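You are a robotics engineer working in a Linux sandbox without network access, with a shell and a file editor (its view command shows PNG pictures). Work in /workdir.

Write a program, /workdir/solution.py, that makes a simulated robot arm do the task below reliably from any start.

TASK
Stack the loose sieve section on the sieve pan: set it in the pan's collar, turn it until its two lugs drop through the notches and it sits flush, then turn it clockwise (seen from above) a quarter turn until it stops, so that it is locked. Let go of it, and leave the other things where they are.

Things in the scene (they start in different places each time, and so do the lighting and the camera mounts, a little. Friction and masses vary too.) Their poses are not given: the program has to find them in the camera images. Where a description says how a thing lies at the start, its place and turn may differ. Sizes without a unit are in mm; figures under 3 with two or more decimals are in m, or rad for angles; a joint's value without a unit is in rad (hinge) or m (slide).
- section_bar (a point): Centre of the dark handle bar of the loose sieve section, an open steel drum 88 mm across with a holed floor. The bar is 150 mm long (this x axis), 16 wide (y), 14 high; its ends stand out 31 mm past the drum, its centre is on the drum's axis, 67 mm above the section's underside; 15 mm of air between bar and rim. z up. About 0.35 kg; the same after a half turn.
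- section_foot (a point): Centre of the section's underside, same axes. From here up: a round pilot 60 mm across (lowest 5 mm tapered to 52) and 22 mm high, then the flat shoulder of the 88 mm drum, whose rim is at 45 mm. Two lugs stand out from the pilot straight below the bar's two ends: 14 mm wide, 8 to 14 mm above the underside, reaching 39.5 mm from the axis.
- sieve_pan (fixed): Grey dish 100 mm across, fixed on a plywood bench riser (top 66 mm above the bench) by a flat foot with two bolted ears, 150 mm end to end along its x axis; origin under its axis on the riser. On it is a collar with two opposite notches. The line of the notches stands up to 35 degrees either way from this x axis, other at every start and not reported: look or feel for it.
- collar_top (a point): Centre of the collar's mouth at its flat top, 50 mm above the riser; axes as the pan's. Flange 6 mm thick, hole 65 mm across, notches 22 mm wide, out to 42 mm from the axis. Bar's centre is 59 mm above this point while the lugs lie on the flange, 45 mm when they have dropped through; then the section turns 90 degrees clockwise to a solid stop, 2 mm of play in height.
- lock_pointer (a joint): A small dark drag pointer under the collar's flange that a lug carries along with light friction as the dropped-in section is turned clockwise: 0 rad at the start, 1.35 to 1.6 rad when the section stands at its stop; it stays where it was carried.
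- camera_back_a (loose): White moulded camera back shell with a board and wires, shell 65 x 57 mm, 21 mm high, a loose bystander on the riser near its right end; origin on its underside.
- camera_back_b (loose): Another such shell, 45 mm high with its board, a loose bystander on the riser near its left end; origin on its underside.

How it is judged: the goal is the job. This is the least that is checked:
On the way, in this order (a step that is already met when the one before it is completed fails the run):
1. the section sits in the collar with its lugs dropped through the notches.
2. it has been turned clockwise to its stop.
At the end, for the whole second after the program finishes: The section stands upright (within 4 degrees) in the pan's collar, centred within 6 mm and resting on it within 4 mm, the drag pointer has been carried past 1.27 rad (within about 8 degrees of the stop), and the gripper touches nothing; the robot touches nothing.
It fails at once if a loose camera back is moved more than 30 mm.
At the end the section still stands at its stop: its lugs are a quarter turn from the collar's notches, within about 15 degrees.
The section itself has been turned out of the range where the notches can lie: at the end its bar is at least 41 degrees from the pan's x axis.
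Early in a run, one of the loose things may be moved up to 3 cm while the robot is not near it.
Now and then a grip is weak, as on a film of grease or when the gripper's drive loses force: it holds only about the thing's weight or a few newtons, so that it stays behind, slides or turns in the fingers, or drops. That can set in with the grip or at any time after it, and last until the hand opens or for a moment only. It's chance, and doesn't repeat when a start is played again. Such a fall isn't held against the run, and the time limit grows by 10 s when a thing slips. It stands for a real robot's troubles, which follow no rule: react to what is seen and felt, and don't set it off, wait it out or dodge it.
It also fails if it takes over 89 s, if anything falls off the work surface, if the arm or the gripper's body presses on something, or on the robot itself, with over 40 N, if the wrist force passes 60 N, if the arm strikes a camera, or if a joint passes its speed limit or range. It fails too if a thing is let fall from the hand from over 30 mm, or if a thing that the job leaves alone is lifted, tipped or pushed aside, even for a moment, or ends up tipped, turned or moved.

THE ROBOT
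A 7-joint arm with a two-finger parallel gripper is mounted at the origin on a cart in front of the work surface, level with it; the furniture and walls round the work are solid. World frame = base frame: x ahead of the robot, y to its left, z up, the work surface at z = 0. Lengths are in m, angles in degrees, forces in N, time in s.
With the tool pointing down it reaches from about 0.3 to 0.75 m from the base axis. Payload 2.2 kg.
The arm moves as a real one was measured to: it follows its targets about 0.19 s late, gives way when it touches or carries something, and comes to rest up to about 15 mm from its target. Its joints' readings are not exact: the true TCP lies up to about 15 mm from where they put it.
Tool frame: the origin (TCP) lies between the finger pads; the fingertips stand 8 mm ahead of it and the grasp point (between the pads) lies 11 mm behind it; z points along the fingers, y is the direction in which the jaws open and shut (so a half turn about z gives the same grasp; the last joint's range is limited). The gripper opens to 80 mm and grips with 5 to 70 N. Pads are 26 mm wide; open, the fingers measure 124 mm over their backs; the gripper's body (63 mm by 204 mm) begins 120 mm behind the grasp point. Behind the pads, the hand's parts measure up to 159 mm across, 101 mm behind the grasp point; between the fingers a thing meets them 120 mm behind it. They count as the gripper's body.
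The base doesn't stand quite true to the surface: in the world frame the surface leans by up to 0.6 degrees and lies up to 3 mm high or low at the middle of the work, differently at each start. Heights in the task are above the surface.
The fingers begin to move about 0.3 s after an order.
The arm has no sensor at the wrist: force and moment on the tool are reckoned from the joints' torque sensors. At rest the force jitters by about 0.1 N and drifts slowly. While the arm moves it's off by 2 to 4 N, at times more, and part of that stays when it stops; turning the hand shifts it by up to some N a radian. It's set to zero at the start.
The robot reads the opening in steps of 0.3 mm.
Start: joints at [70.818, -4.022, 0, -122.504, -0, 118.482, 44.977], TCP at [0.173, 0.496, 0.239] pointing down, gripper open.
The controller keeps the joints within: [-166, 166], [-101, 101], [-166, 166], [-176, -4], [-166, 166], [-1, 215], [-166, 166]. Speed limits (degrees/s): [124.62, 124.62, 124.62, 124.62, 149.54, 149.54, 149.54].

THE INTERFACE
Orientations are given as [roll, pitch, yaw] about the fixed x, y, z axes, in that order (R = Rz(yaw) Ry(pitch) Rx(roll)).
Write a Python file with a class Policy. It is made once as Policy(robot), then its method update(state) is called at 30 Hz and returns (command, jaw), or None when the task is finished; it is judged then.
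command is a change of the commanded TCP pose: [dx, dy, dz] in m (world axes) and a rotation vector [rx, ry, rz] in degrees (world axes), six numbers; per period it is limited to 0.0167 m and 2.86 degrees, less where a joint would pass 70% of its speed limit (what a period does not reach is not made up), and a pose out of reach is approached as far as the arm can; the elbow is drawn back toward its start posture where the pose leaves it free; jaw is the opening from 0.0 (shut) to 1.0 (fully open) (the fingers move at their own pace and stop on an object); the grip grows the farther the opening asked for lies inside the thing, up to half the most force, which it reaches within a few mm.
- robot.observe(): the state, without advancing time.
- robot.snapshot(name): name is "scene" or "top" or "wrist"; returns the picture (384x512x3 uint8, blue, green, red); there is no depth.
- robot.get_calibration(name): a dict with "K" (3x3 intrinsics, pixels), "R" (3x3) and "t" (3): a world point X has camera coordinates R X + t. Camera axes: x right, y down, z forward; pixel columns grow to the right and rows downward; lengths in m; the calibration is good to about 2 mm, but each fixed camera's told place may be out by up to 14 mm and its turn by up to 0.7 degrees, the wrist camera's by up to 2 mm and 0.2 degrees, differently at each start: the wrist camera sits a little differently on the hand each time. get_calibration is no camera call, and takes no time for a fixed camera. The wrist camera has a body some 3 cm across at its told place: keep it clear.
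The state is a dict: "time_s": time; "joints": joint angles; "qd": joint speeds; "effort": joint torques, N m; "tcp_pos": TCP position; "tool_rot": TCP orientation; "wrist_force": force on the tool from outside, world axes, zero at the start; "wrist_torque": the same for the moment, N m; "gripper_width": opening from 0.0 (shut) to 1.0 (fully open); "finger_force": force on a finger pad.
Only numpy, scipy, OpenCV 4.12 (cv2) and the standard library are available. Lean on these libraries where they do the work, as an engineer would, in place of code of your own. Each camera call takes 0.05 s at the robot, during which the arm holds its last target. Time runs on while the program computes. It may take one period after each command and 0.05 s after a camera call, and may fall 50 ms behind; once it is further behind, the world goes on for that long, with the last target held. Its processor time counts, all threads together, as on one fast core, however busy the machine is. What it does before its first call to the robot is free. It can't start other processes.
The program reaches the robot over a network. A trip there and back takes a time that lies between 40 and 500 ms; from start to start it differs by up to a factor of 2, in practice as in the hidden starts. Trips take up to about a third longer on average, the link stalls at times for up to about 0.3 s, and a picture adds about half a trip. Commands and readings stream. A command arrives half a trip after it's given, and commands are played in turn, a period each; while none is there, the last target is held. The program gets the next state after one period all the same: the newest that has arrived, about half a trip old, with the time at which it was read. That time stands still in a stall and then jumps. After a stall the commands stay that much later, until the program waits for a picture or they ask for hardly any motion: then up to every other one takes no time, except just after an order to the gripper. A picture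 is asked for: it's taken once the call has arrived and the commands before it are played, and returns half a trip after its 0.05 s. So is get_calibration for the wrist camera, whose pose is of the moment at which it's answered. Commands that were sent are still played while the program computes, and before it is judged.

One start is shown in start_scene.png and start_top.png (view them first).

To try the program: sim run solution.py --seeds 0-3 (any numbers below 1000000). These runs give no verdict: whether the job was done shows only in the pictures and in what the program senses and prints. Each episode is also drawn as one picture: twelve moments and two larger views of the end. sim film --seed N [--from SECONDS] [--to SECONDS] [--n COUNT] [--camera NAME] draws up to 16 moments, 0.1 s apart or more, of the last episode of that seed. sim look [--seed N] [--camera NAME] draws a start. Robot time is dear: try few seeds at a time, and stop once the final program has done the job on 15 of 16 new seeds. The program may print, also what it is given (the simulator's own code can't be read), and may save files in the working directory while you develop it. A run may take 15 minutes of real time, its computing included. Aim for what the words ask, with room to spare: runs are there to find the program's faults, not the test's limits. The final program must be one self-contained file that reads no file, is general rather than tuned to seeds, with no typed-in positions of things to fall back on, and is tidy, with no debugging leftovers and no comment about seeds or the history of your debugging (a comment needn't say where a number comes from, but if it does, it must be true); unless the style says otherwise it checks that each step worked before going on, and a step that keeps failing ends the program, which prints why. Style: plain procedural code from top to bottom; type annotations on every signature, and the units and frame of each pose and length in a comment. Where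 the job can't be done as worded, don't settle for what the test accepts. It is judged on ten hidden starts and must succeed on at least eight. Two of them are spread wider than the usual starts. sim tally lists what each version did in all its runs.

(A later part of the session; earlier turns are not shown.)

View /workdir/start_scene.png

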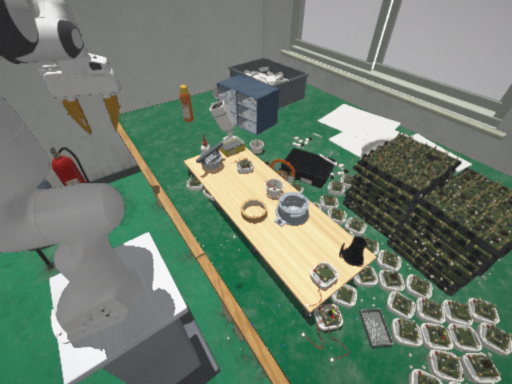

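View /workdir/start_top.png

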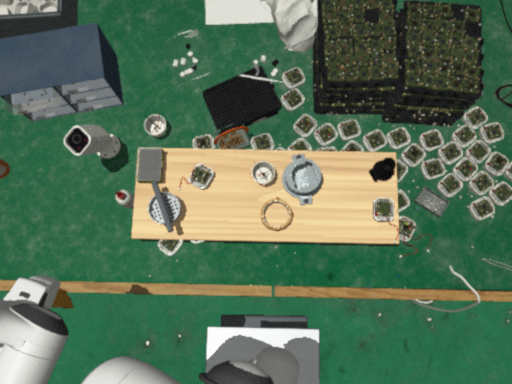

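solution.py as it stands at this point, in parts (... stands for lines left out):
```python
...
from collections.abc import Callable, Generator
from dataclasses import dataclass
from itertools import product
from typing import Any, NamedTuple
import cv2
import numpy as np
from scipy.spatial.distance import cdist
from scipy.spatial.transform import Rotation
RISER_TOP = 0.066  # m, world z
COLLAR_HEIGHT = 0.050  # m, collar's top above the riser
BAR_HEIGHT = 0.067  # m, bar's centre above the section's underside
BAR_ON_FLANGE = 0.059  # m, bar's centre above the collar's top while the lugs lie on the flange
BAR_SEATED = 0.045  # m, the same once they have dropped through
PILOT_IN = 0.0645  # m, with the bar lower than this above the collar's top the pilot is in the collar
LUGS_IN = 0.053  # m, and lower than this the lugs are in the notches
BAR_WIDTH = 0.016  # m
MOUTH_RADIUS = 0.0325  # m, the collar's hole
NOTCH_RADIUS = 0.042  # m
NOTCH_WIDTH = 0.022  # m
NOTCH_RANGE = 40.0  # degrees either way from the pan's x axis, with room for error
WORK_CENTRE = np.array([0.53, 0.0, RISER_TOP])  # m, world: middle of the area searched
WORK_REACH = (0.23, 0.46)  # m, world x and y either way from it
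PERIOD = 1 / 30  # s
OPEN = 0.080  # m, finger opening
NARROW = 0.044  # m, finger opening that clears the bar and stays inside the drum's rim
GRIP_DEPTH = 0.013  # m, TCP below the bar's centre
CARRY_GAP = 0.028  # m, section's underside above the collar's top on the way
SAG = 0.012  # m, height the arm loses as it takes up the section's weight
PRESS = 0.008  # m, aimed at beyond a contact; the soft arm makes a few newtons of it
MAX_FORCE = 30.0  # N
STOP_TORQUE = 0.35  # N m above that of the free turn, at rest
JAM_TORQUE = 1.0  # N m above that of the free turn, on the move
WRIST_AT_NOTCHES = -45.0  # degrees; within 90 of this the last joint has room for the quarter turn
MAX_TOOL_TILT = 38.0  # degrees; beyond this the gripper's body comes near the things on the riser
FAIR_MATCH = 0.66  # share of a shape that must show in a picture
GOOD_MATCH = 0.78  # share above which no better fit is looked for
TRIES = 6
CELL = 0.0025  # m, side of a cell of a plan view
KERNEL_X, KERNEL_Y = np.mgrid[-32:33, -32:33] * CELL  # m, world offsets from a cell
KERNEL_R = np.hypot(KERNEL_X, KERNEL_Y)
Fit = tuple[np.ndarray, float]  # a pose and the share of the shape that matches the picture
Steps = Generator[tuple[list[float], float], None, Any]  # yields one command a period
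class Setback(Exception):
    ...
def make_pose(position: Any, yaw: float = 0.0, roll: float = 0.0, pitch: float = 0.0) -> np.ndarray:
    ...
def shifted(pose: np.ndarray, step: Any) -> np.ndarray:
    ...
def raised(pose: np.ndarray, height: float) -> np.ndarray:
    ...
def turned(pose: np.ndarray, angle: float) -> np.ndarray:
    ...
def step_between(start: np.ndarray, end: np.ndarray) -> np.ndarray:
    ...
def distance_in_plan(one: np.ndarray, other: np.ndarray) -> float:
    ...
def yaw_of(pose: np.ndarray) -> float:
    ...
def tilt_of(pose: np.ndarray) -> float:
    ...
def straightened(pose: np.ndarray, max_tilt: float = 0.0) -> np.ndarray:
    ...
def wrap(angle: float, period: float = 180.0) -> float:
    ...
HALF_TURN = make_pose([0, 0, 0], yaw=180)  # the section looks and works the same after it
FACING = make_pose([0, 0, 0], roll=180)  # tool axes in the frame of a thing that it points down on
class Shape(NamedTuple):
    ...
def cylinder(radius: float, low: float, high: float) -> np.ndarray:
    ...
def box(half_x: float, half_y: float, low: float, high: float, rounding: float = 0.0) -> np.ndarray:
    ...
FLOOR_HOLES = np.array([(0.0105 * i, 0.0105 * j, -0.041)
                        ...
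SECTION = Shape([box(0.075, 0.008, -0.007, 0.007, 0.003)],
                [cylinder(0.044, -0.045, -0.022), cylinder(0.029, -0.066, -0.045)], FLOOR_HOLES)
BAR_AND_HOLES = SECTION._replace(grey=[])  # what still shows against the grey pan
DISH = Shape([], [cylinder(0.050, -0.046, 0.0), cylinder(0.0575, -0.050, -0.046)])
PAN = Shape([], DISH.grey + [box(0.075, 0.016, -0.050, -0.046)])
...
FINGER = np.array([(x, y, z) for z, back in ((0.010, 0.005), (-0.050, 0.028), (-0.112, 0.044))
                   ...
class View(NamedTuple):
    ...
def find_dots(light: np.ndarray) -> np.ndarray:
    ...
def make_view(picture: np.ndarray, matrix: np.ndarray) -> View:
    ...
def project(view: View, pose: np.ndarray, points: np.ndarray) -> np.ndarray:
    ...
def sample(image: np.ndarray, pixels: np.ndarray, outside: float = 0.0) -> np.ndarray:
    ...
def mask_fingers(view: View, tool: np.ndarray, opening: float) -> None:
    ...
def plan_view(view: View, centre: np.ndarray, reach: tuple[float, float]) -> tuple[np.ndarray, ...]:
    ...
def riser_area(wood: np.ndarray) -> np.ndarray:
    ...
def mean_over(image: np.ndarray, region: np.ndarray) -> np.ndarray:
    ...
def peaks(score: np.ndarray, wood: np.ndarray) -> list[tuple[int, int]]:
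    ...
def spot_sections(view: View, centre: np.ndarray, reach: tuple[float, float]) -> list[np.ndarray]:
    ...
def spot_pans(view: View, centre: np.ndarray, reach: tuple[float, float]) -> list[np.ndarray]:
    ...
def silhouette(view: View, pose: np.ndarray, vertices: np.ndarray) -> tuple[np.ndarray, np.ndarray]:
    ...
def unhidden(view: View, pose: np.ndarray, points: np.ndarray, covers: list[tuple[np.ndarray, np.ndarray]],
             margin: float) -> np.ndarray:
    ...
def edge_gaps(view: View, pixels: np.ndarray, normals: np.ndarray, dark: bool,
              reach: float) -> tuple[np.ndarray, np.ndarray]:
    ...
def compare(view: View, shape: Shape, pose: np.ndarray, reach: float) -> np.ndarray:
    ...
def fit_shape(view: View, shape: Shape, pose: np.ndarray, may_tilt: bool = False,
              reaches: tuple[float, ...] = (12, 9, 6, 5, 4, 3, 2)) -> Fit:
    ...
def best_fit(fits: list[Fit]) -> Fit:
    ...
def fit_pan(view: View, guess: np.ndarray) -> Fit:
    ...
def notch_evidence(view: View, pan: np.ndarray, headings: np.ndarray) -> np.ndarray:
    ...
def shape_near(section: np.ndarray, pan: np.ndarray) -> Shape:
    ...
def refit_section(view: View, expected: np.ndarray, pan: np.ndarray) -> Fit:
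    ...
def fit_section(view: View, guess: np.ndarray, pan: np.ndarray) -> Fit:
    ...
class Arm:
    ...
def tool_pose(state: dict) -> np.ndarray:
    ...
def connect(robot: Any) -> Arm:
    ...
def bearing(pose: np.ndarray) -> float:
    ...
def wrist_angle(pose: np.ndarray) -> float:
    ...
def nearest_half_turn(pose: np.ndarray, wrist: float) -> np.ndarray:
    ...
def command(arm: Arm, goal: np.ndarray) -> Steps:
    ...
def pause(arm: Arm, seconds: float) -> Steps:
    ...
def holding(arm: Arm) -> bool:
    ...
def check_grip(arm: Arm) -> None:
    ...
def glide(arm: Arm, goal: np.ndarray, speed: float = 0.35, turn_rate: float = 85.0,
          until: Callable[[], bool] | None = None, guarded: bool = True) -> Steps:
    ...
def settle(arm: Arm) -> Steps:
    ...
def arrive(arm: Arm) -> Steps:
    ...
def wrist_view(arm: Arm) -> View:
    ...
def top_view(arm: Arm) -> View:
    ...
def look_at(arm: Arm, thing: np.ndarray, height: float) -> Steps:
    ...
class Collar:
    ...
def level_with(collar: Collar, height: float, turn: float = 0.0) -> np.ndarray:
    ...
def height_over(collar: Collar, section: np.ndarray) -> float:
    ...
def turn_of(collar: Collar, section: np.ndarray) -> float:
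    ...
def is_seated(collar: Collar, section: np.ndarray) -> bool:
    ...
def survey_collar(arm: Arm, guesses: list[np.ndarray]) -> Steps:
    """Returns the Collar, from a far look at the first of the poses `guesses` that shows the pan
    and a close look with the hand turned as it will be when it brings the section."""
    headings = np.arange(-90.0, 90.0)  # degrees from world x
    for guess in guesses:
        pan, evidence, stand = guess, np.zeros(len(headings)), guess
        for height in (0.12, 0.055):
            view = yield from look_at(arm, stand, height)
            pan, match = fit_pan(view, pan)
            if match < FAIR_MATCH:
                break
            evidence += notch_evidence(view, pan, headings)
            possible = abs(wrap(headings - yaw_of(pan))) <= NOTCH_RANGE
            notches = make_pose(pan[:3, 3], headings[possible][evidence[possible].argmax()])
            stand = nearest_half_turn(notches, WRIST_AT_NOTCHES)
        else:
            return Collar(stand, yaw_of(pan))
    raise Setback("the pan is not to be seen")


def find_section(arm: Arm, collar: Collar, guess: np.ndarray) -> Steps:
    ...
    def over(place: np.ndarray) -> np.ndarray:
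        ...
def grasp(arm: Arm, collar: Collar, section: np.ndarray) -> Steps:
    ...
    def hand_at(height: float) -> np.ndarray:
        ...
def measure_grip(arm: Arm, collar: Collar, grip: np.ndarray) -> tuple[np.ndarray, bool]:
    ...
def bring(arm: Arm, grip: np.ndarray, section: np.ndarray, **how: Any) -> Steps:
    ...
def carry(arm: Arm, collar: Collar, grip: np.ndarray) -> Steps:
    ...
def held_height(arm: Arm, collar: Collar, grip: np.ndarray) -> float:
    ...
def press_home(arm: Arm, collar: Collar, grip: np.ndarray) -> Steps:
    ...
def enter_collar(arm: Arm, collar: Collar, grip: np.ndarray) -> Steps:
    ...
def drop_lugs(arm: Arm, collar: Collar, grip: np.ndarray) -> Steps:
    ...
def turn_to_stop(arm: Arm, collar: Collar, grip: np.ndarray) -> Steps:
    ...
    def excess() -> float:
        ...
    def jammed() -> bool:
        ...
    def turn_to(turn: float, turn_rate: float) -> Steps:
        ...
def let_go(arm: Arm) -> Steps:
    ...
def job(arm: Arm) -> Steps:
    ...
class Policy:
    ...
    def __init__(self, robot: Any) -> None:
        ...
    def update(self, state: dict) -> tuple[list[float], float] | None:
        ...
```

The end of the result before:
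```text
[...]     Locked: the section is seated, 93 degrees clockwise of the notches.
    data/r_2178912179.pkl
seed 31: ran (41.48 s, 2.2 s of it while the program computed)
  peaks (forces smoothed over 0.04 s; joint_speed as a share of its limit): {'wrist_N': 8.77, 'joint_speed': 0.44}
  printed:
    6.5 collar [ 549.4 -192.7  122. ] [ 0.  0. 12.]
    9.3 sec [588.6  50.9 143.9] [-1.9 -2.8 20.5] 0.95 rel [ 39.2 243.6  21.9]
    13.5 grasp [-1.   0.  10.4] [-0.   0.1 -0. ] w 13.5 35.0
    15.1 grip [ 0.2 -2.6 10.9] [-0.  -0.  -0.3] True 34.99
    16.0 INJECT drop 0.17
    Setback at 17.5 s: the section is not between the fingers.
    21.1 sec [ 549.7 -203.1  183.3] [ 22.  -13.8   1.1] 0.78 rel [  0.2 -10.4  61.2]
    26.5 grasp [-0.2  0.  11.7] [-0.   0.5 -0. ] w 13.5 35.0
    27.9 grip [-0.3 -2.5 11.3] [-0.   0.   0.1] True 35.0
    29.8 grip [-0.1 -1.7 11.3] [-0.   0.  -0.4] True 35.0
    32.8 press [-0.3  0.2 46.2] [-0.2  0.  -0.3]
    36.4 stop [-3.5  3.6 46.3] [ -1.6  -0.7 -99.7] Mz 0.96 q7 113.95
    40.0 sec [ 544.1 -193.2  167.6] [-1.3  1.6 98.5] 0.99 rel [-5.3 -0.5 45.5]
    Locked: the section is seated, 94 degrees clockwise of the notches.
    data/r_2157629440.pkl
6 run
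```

```bash
cd /workdir; cat > /tmp/bl.py <<'E'
import pickle,glob,numpy as np,cv2
log,pics=pickle.load(open(sorted(glob.glob('data/p1_*'))[1],'rb'))
# visual hull of the black mount from the top view and the wrist views
X=np.mgrid[0.52:0.72:0.003,-0.46:-0.26:0.003,0.06:0.26:0.003].reshape(3,-1).T
for off in (0,):
  keep=np.ones(len(X),bool)
  for k in (5,6,8):
    n,im,c,st=pics[k]; m=cv2.dilate((im.max(2)<28).astype(np.uint8),np.ones((5,5)))
    q=(X@c['R'].T+c['t'])@c['K'].T; uv=(q[:,:2]/q[:,2:]).round().astype(int); ins=(uv[:,0]>=0)&(uv[:,0]<512)&(uv[:,1]>=0)&(uv[:,1]<384)
    keep&=np.where(ins,m[uv[:,1].clip(0,383),uv[:,0].clip(0,511)]>0,k!=5)
  print(X[keep].min(0),X[keep].max(0))
d=pickle.load(open(sorted(glob.glob('data/s_*'))[0],'rb'))
keep=np.ones(len(X),bool)
for n in('top','scene'):
    c=d[n+'_c']; m=cv2.dilate((d[n].max(2)<30).astype(np.uint8),np.ones((3,3)))
    q=(X@c['R'].T+c['t'])@c['K'].T; uv=(q[:,:2]/q[:,2:]).round().astype(int); keep&=m[uv[:,1],uv[:,0]]>0
print(np.percentile(X[keep],[1,50,99],axis=0))
cv2.imwrite('/tmp/a.png',cv2.resize(d['scene'][180:320,280:420],None,fx=5,fy=5))
c=d['scene_c']; b=np.median(X[keep],axis=0)
for z in (0.066,0.116,0.166,0.216):
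    q=c['K']@(c['R']@[b[0],b[1],z]+c['t']); print(z,(q[:2]/q[2]-[280,180])*5)
E
python3 /tmp/bl.py
```

View /tmp/a.png

```text
[ 0.562 -0.46   0.06 ] [ 0.718 -0.262  0.258]
Traceback (most recent call last):
  File "/tmp/bl.py", line 17, in <module>
    print(np.percentile(X[keep],[1,50,99],axis=0))
          ~~~~~~~~~~~~~^^^^^^^^^^^^^^^^^^^^^^^^^^
IndexError: index -1 is out of bounds for axis 0 with size 0
```

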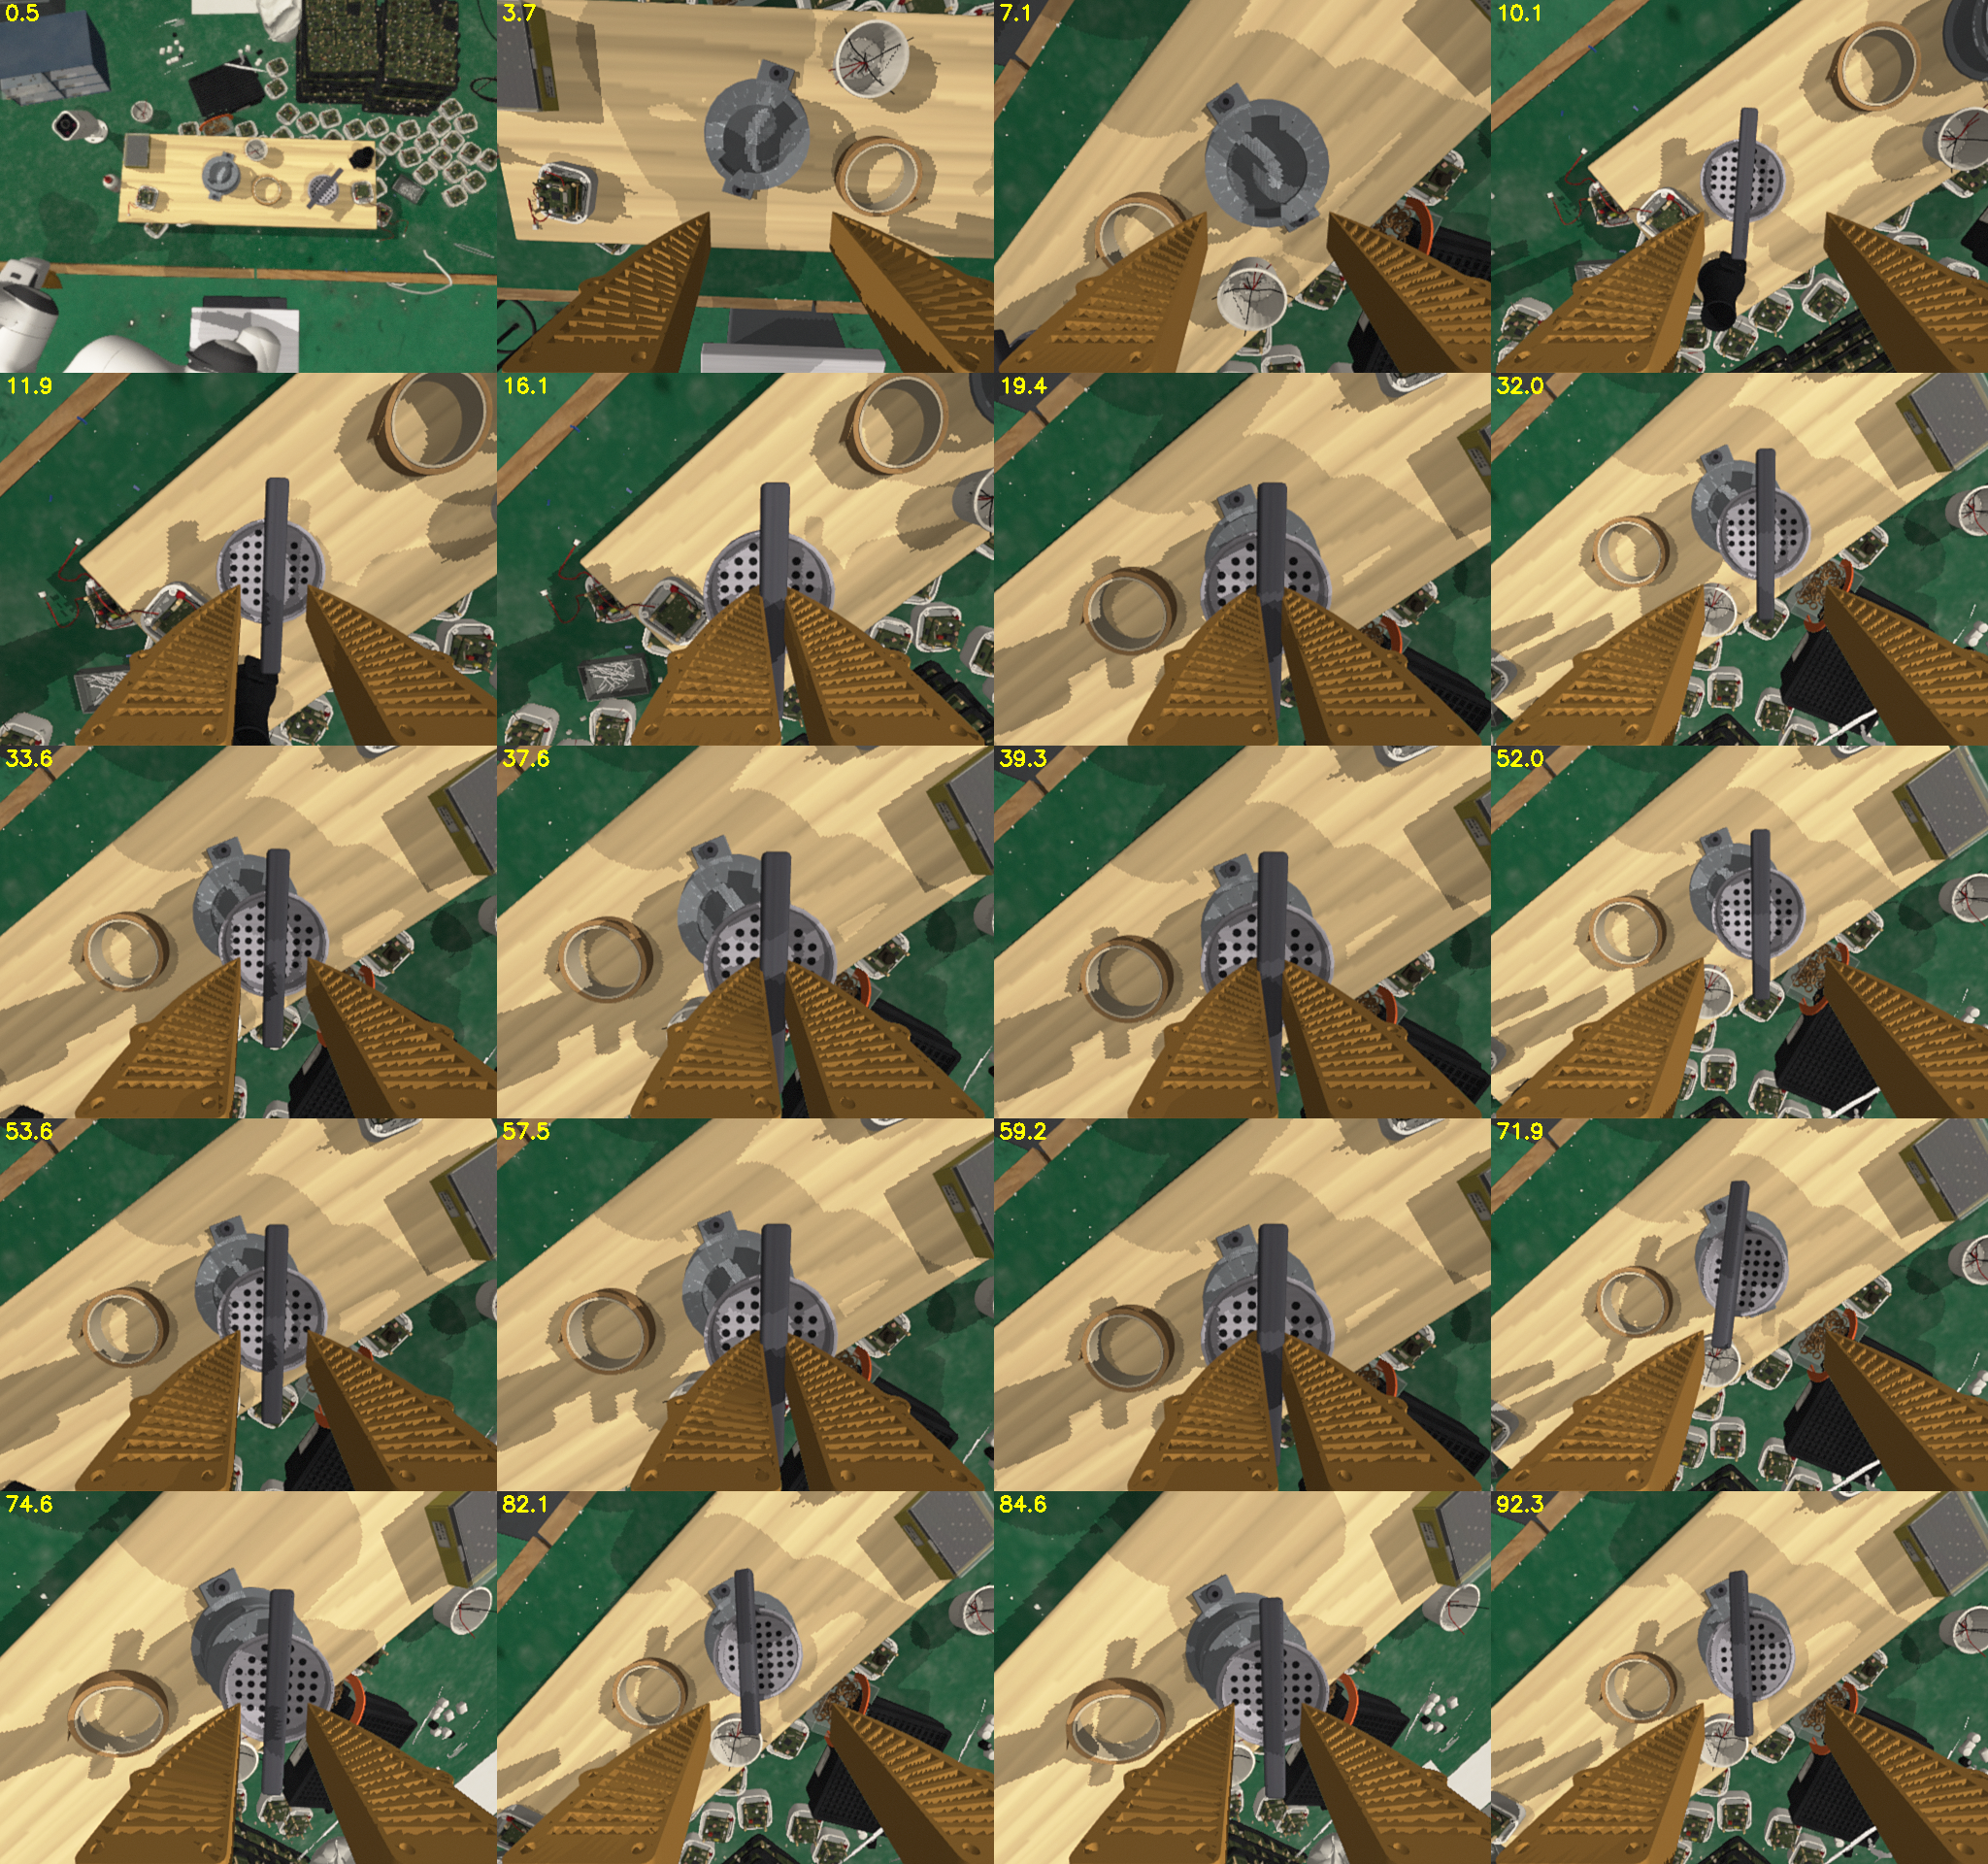

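```bash
cd /workdir; python3 - <<'E'
import pickle,glob,numpy as np
c=pickle.load(open(sorted(glob.glob('data/s_*'))[0],'rb'))['scene_c']
o=-c['R'].T@c['t']; ray=lambda uv:c['R'].T@np.linalg.inv(c['K'])@[*uv,1]
r=ray((352.5,258)); b=o+r*(0.066-o[2])/r[2]; r=ray((358.5,240.5)); k=np.linalg.norm((b-o)[:2])/np.linalg.norm(r[:2]); print(b,o+r*k)
E
```

```text
[ 0.55874615 -0.34435446  0.066     ] [ 0.55845421 -0.34363047  0.14546784]
```

```bash
cd /workdir; sed -i 's/for height in (0.12, 0.055):/for height in (0.12, 0.065):/' solution.py; awk 'length>120{print FILENAME": "FNR}' solution.py; wc -l solution.py; sed -n '/- motion$/,$p' solution.py
```

```text
860 solution.py
# ---------------------------------------------------------------- motion

@dataclass
class Arm:
    """What the program knows of the robot."""
    robot: Any
    state: dict
    aim: np.ndarray  # TCP pose that the commands so far should lead to
    lens: np.ndarray  # 3x4, tool-frame point (m) to wrist camera pixel
    lag: float  # s from a command until its effect is read
    opening: float = OPEN  # m, asked of the fingers


def tool_pose(state: dict) -> np.ndarray:
    """TCP pose as the joints read it."""
    roll, pitch, yaw = state["tool_rot"]
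    return make_pose(state["tcp_pos"], yaw, roll, pitch)


def connect(robot: Any) -> Arm:
    """Read the wrist camera's mount and time the link."""
    asked = robot.observe()["time_s"]
    camera = robot.get_calibration("wrist")
    state = robot.observe()
    tool = tool_pose(state)
    lens = camera["K"] @ np.c_[camera["R"], camera["t"]] @ tool
    return Arm(robot, state, tool, lens, 0.3 + min(2 * (state["time_s"] - asked), 0.55))


def bearing(pose: np.ndarray) -> float:
    """Direction of the pose's origin from the base, degrees from world x."""
    return float(np.degrees(np.arctan2(pose[1, 3], pose[0, 3])))


def wrist_angle(pose: np.ndarray) -> float:
    """Roughly the last joint's angle (degrees) with the tool at the pose's place and heading."""
    return wrap(45 + bearing(pose) - yaw_of(pose), 360)


def nearest_half_turn(pose: np.ndarray, wrist: float) -> np.ndarray:
    """The pose or its half turn, whichever brings the last joint nearer to `wrist` (degrees)."""
    return min((pose, pose @ HALF_TURN), key=lambda option: abs(wrist_angle(option) - wrist))


def command(arm: Arm, goal: np.ndarray) -> Steps:
    """Aim at the nearby TCP pose `goal` for one period."""
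    step = step_between(arm.aim, goal)
    arm.aim = goal
    yield step.tolist(), arm.opening / OPEN


def pause(arm: Arm, seconds: float) -> Steps:
    """Hold the target."""
    for _ in range(round(seconds / PERIOD)):
        yield from command(arm, arm.aim)


def holding(arm: Arm) -> bool:
    """Whether the fingers are shut on something as thick as the bar."""
    return arm.opening == 0 and arm.state["gripper_width"] * OPEN > 0.5 * BAR_WIDTH


def check_grip(arm: Arm) -> None:
    """Raise if the fingers are shut but the section is gone."""
    if arm.opening == 0 and not holding(arm):
        raise Setback("the section is not between the fingers")


def glide(arm: Arm, goal: np.ndarray, speed: float = 0.35, turn_rate: float = 85.0,
          until: Callable[[], bool] | None = None, guarded: bool = True) -> Steps:
    """Move the TCP to `goal` on a straight line, at a top speed in m/s and degrees/s, turning
    the way that keeps the last joint in range. Returns whether `until` cut the move short."""
    start = arm.aim
    spin = wrist_angle(start) - wrist_angle(goal) + bearing(goal) - bearing(start)
    rest = step_between(turned(start, spin), goal)
    length, angle = np.linalg.norm(rest[:3]), abs(spin) + np.linalg.norm(rest[3:])
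    seconds = max(1.5 * length / speed, 1.5 * angle / turn_rate, np.sqrt(5 * length), 0.2)
    for share in np.linspace(0, 1, round(seconds / PERIOD) + 1)[1:]:
        share = share * share * (3 - 2 * share)
        yield from command(arm, shifted(turned(start, spin * share), rest * share))
        check_grip(arm)
        if guarded and np.linalg.norm(arm.state["wrist_force"]) > MAX_FORCE:
            raise Setback("the hand has run into something")
        if until and until():
            return True
    return False


def settle(arm: Arm) -> Steps:
    """Wait until the arm has come to rest."""
    start = arm.state["time_s"]
    yield from pause(arm, arm.lag)
    for _ in range(15):
        before = arm.state
        yield from pause(arm, 0.1)
        check_grip(arm)
        seconds = arm.state["time_s"] - before["time_s"]
        step = step_between(tool_pose(before), tool_pose(arm.state))
        still = np.linalg.norm(step[:3]) < 0.006 * seconds and np.linalg.norm(step[3:]) < 2.5 * seconds
        if still and arm.state["time_s"] > start + arm.lag:
            return


def arrive(arm: Arm) -> Steps:
    """Come to rest in the air. The next move starts from where the arm really stands, and so
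    makes up for what friction and load have kept it from reaching."""
    yield from settle(arm)
    arm.aim = tool_pose(arm.state)


def wrist_view(arm: Arm) -> View:
    """A wrist picture, taken at rest."""
    picture = arm.robot.snapshot("wrist")
    arm.state = arm.robot.observe()
    tool = tool_pose(arm.state)
    view = make_view(picture, arm.lens @ np.linalg.inv(tool))
    mask_fingers(view, tool, arm.state["gripper_width"] * OPEN)
    return view


def top_view(arm: Arm) -> View:
    """A picture from the top camera."""
    camera = arm.robot.get_calibration("top")
    return make_view(arm.robot.snapshot("top"), camera["K"] @ np.c_[camera["R"], camera["t"]])


def look_at(arm: Arm, thing: np.ndarray, height: float) -> Steps:
    """Returns a wrist picture of the pose `thing`, taken with the TCP `height` (m) above it and
    a little behind, so that the fingers do not hide it."""
    arm.opening = OPEN
    goal = straightened(thing) @ make_pose([-0.03, 0, height]) @ FACING
    if distance_in_plan(arm.aim, goal) > 0.08 and arm.aim[2, 3] < goal[2, 3] - 0.02:
        yield from glide(arm, raised(arm.aim, goal[2, 3] - arm.aim[2, 3]))
    yield from glide(arm, goal, speed=0.45)
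    yield from arrive(arm)
    return wrist_view(arm)


# ---------------------------------------------------------------- the job

@dataclass
class Collar:
    """Where the section has to go."""
    pose: np.ndarray  # centre of the collar's top, x along the notch line
    ears: float  # heading of the pan's x axis, degrees from world x


def level_with(collar: Collar, height: float, turn: float = 0.0) -> np.ndarray:
    """Section pose with the bar `height` (m) above the collar, `turn` degrees clockwise of the
    notch line."""
    return collar.pose @ make_pose([0, 0, height], -turn)


def height_over(collar: Collar, section: np.ndarray) -> float:
    """Bar's centre above the collar's top (m)."""
    return float(section[2, 3] - collar.pose[2, 3])


def turn_of(collar: Collar, section: np.ndarray) -> float:
    """How far the bar stands clockwise of the notch line, from -45 to 135 degrees."""
    return wrap(yaw_of(collar.pose) - yaw_of(section) - 45) + 45


def is_seated(collar: Collar, section: np.ndarray) -> bool:
    """Whether the section stands in the collar with its lugs dropped through."""
    return (distance_in_plan(collar.pose, section) < 0.015 and tilt_of(section) < 8
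            and abs(height_over(collar, section) - BAR_SEATED) < LUGS_IN - BAR_SEATED)


def survey_collar(arm: Arm, guesses: list[np.ndarray]) -> Steps:
    """Returns the Collar, from a far look at the first of the poses `guesses` that shows the pan
    and a close look with the hand turned as it will be when it brings the section."""
    headings = np.arange(-90.0, 90.0)  # degrees from world x
    for guess in guesses:
        pan, evidence, stand = guess, np.zeros(len(headings)), guess
        for height in (0.12, 0.065):
            view = yield from look_at(arm, stand, height)
            pan, match = fit_pan(view, pan)
            if match < FAIR_MATCH:
                break
            evidence += notch_evidence(view, pan, headings)
            possible = abs(wrap(headings - yaw_of(pan))) <= NOTCH_RANGE
            notches = make_pose(pan[:3, 3], headings[possible][evidence[possible].argmax()])
            stand = nearest_half_turn(notches, WRIST_AT_NOTCHES)
        else:
            return Collar(stand, yaw_of(pan))
    raise Setback("the pan is not to be seen")


def find_section(arm: Arm, collar: Collar, guess: np.ndarray) -> Steps:
    """Returns the section's pose, looked for round the pose `guess` and then wherever the top
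    camera sees something like it."""
    def over(place: np.ndarray) -> np.ndarray:
        """The level pose to look down on: no lower than a standing section's bar."""
        level = max(collar.pose[2, 3] - COLLAR_HEIGHT + BAR_HEIGHT, min(place[2, 3], collar.pose[2, 3] + BAR_SEATED))
        return make_pose(np.r_[place[:2, 3], level], yaw_of(place))

    for height in (0.11, 0.16):
        view = yield from look_at(arm, over(guess), height)
        section, match = fit_section(view, guess, collar.pose)
        if match > FAIR_MATCH:
            return section
    yield from glide(arm, make_pose([0.25, 0.35, 0.32], 55) @ FACING)  # m, world: out of the top camera's way
    yield from arrive(arm)
    for spot in spot_sections(top_view(arm), WORK_CENTRE + [0, 0, BAR_HEIGHT], WORK_REACH)[:2]:
        view = yield from look_at(arm, over(nearest_half_turn(spot, 0)), 0.13)
        section, match = fit_section(view, spot, collar.pose)
        if match > FAIR_MATCH:
            return section
    raise Setback("the section is not to be seen")


def grasp(arm: Arm, collar: Collar, section: np.ndarray) -> Steps:
    """Take the section by the middle of its bar. Returns the grip: its pose in the tool frame."""
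    if is_seated(collar, section):
        wrist = WRIST_AT_NOTCHES + turn_of(collar, section)
    else:
        wrist = float(np.clip(wrist_angle(arm.aim), -62, 62))
    section = nearest_half_turn(section, wrist)
    lean = MAX_TOOL_TILT if tilt_of(section) > 6 else 0.0

    def hand_at(height: float) -> np.ndarray:
        """TCP pose `height` (m) back from the bar's centre along the line of approach."""
        return straightened(section, lean) @ make_pose([0, 0, height]) @ FACING

    arm.opening = NARROW
    if abs(wrist_angle(arm.aim) - wrist_angle(section)) > 30 or lean:
        yield from glide(arm, hand_at(0.08))
    yield from glide(arm, hand_at(0.03), speed=0.15)
    yield from arrive(arm)
    section, match = refit_section(wrist_view(arm), section, collar.pose)
    if match < FAIR_MATCH:
        raise Setback("the section is not where it was seen")
    yield from glide(arm, hand_at(-GRIP_DEPTH), speed=0.08)
    yield from settle(arm)
    arm.opening = 0.0
    yield from pause(arm, arm.lag + 0.55)
    check_grip(arm)
    arm.aim = tool_pose(arm.state)
    grip = np.linalg.inv(arm.aim) @ (section if lean else straightened(section))
    pitch = np.degrees(np.arcsin(grip[2, 0]))  # the pads square the bar up in all but this
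    return FACING @ make_pose([grip[0, 3], 0, -grip[2, 3]], pitch=pitch)


def measure_grip(arm: Arm, collar: Collar, grip: np.ndarray) -> tuple[np.ndarray, bool]:
    """The section's pose in the tool frame as the wrist camera sees it now, and whether it was
    seen at all; if not, the pose is `grip` as before. A tilt as small as the camera's error is
    taken out, about the drum's floor."""
    view = wrist_view(arm)
    tool = tool_pose(arm.state)
    section, match = refit_section(view, tool @ grip, collar.pose)
    if match < FAIR_MATCH:
        return grip, False
    to_floor = make_pose(FLOOR_HOLES.mean(axis=0))
    floor = FACING @ np.linalg.inv(tool) @ section @ to_floor  # in tool axes turned z up
    if tilt_of(floor) < 4:
        floor = straightened(floor)
    return FACING @ floor @ np.linalg.inv(to_floor), True


def bring(arm: Arm, grip: np.ndarray, section: np.ndarray, **how: Any) -> Steps:
    """Glide so that the section, held with `grip` (tool frame), comes to the pose `section`."""
    return (yield from glide(arm, section @ np.linalg.inv(grip), **how))


def carry(arm: Arm, collar: Collar, grip: np.ndarray) -> Steps:
    """Lift the section and bring it above the collar, lugs over the notches. Returns the grip
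    (tool frame) as seen after the lift. If it slides on the way up, it is set down again."""
    place = arm.aim @ grip
    over_collar = level_with(collar, BAR_HEIGHT + CARRY_GAP)
    lift = max(over_collar[2, 3] - place[2, 3], 0.02)
    try:
        yield from glide(arm, raised(arm.aim, lift + SAG), speed=0.2)
        yield from arrive(arm)
        before, (grip, seen) = grip, measure_grip(arm, collar, grip)
        if not seen or grip[2, 3] - before[2, 3] > 0.007:
            raise Setback("the section has shifted in the fingers")
        yield from bring(arm, grip, over_collar, speed=0.25)
    except Setback:
        if holding(arm):
            yield from bring(arm, grip, raised(place, lift), speed=0.25, guarded=False)
            yield from bring(arm, grip, raised(place, -PRESS), speed=0.15, guarded=False)
            yield from settle(arm)
        raise
    return grip


def held_height(arm: Arm, collar: Collar, grip: np.ndarray) -> float:
    """Height (m) above the collar's top of the bar held with `grip` (tool frame)."""
    return height_over(collar, tool_pose(arm.state) @ grip)


def press_home(arm: Arm, collar: Collar, grip: np.ndarray) -> Steps:
    """Press the section down in line with the notches. Returns the grip (tool frame), looked at
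    anew if the hand has stopped high, since the section may only have slid in the fingers."""
    yield from bring(arm, grip, level_with(collar, BAR_SEATED - PRESS), speed=0.04)
    yield from settle(arm)
    return grip if held_height(arm, collar, grip) < LUGS_IN else measure_grip(arm, collar, grip)[0]


def enter_collar(arm: Arm, collar: Collar, grip: np.ndarray) -> Steps:
    """Lower the pilot into the collar, in stages that each make up for the error of the last.
    If it lands on the rim, lift it and try again, then beside the place where the collar was
    seen, correcting `collar`. Returns the grip (tool frame)."""
    seen = collar.pose
    for x, y in ((0, 0), (0, 0), (0.008, 0), (-0.008, 0), (0, 0.008), (0, -0.008)):  # m, collar's frame
        collar.pose = seen @ make_pose([x, y, 0])
        yield from bring(arm, grip, level_with(collar, BAR_HEIGHT + 0.014), speed=0.06)
        yield from arrive(arm)
        grip, _ = measure_grip(arm, collar, grip)
        yield from bring(arm, grip, level_with(collar, BAR_HEIGHT + 0.004), speed=0.04)
        yield from arrive(arm)
        grip = yield from press_home(arm, collar, grip)
        if held_height(arm, collar, grip) < PILOT_IN:
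            return grip
        yield from bring(arm, grip, level_with(collar, BAR_HEIGHT + 0.014), speed=0.1)
    yield from press_home(arm, collar, grip)
    collar.pose = seen
    raise Setback("the pilot does not enter the collar")


def drop_lugs(arm: Arm, collar: Collar, grip: np.ndarray) -> Steps:
    """If the lugs lie on the flange, turn the section to and fro until they drop, and correct
    `collar` by where they do. Returns the grip (tool frame)."""
    if held_height(arm, collar, grip) < LUGS_IN:
        return grip
    ears = wrap(yaw_of(collar.pose) - collar.ears)  # degrees clockwise of the notches as seen
    for turn in (-12, 12, ears - NOTCH_RANGE, ears + NOTCH_RANGE + 10):
        if (yield from bring(arm, grip, level_with(collar, BAR_SEATED - 0.003, turn), turn_rate=22,
                             until=lambda: held_height(arm, collar, grip) < LUGS_IN + 0.002)):
            collar.pose = make_pose(collar.pose[:3, 3], yaw_of(tool_pose(arm.state) @ grip))
            break
    grip = yield from press_home(arm, collar, grip)
    if held_height(arm, collar, grip) > LUGS_IN:
        raise Setback("the lugs do not drop through the notches")
    return grip


def turn_to_stop(arm: Arm, collar: Collar, grip: np.ndarray) -> Steps:
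    """Turn the seated section clockwise until the stop is felt. The hand goes some degrees
    farther than the section, which the soft pads take up; the torque is too noisy to be judged
    before the hand is at rest."""
    free = [arm.state["wrist_torque"][2]]  # N m about world z, while the stop is still some way off

    def excess() -> float:
        """Torque (N m) above what the free turn has needed lately."""
        return float(arm.state["wrist_torque"][2] - np.median(free[-25:]))

    def jammed() -> bool:
        """Watch the grip and the torque; whether the torque has risen too far to go on."""
        if arm.state["gripper_width"] * OPEN > BAR_WIDTH + 0.006:
            raise Setback("the section turns in the fingers")
        if turn_of(collar, tool_pose(arm.state) @ grip) < 83:
            free.append(arm.state["wrist_torque"][2])
        return excess() > JAM_TORQUE

    def turn_to(turn: float, turn_rate: float) -> Steps:
        """Turn on until the bar would stand `turn` degrees clockwise of the notch line."""
        section = arm.aim @ grip
        ahead = max(turn - turn_of(collar, section), 0)
        return (yield from bring(arm, grip, turned(section, -ahead), turn_rate=turn_rate, until=jammed))

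    if (yield from turn_to(80, 65)):
        yield from settle(arm)
        raise Setback("the section jams short of its stop")
    for turn in (103, 112):
        yield from turn_to(turn, 28)
        yield from settle(arm)
        if excess() > STOP_TORQUE:
            return
    raise Setback("no stop is felt")


def let_go(arm: Arm) -> Steps:
    """Open the fingers and draw them back from the bar."""
    if arm.opening == 0:
        arm.opening = NARROW
        yield from pause(arm, arm.lag + 0.55)
    yield from arrive(arm)
    yield from glide(arm, arm.aim @ make_pose([0, 0, -0.05]), speed=0.2, guarded=False)


def job(arm: Arm) -> Steps:
    """The whole task."""
    view = top_view(arm)
    sections = spot_sections(view, WORK_CENTRE + [0, 0, BAR_HEIGHT], WORK_REACH)
    pans = spot_pans(view, WORK_CENTRE + [0, 0, COLLAR_HEIGHT], WORK_REACH)
    pans.sort(key=lambda pan: distance_in_plan(pan, sections[0]) < 0.07)  # both are grey discs
    collar = yield from survey_collar(arm, pans)
    section = min(sections, key=lambda spot: distance_in_plan(spot, collar.pose) < 0.09)
    guess = nearest_half_turn(section, float(np.clip(wrist_angle(collar.pose), -45, 45)))
    section = yield from find_section(arm, collar, guess)
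    for _ in range(TRIES):
        stop_felt = False
        try:
            grip = yield from grasp(arm, collar, section)
            if is_seated(collar, section):
                yield from glide(arm, raised(arm.aim, -0.003))
            else:
                grip = yield from carry(arm, collar, grip)
                grip = yield from enter_collar(arm, collar, grip)
                grip = yield from drop_lugs(arm, collar, grip)
            yield from turn_to_stop(arm, collar, grip)
            stop_felt = True
        except Setback as setback:
            print(f"Setback at {arm.state['time_s']:.1f} s: {setback}.")
        guess = tool_pose(arm.state) @ FACING
        yield from let_go(arm)
        section = yield from find_section(arm, collar, guess)
        turn = turn_of(collar, section)
        if is_seated(collar, section) and turn > (78 if stop_felt else 90):
            print(f"Locked: the section is seated, {turn:.0f} degrees clockwise of the notches.")
            return
    raise Setback(f"the section is still not locked after {TRIES} tries")


class Policy:
    """Plays the job, one command a period."""

    def __init__(self, robot: Any) -> None:
        self.arm = connect(robot)
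        self.steps = job(self.arm)

    def update(self, state: dict) -> tuple[list[float], float] | None:
        self.arm.state = state
        try:
            return next(self.steps, None)
        except Setback as setback:
            print(f"Giving up: {setback}.")
            return None
```

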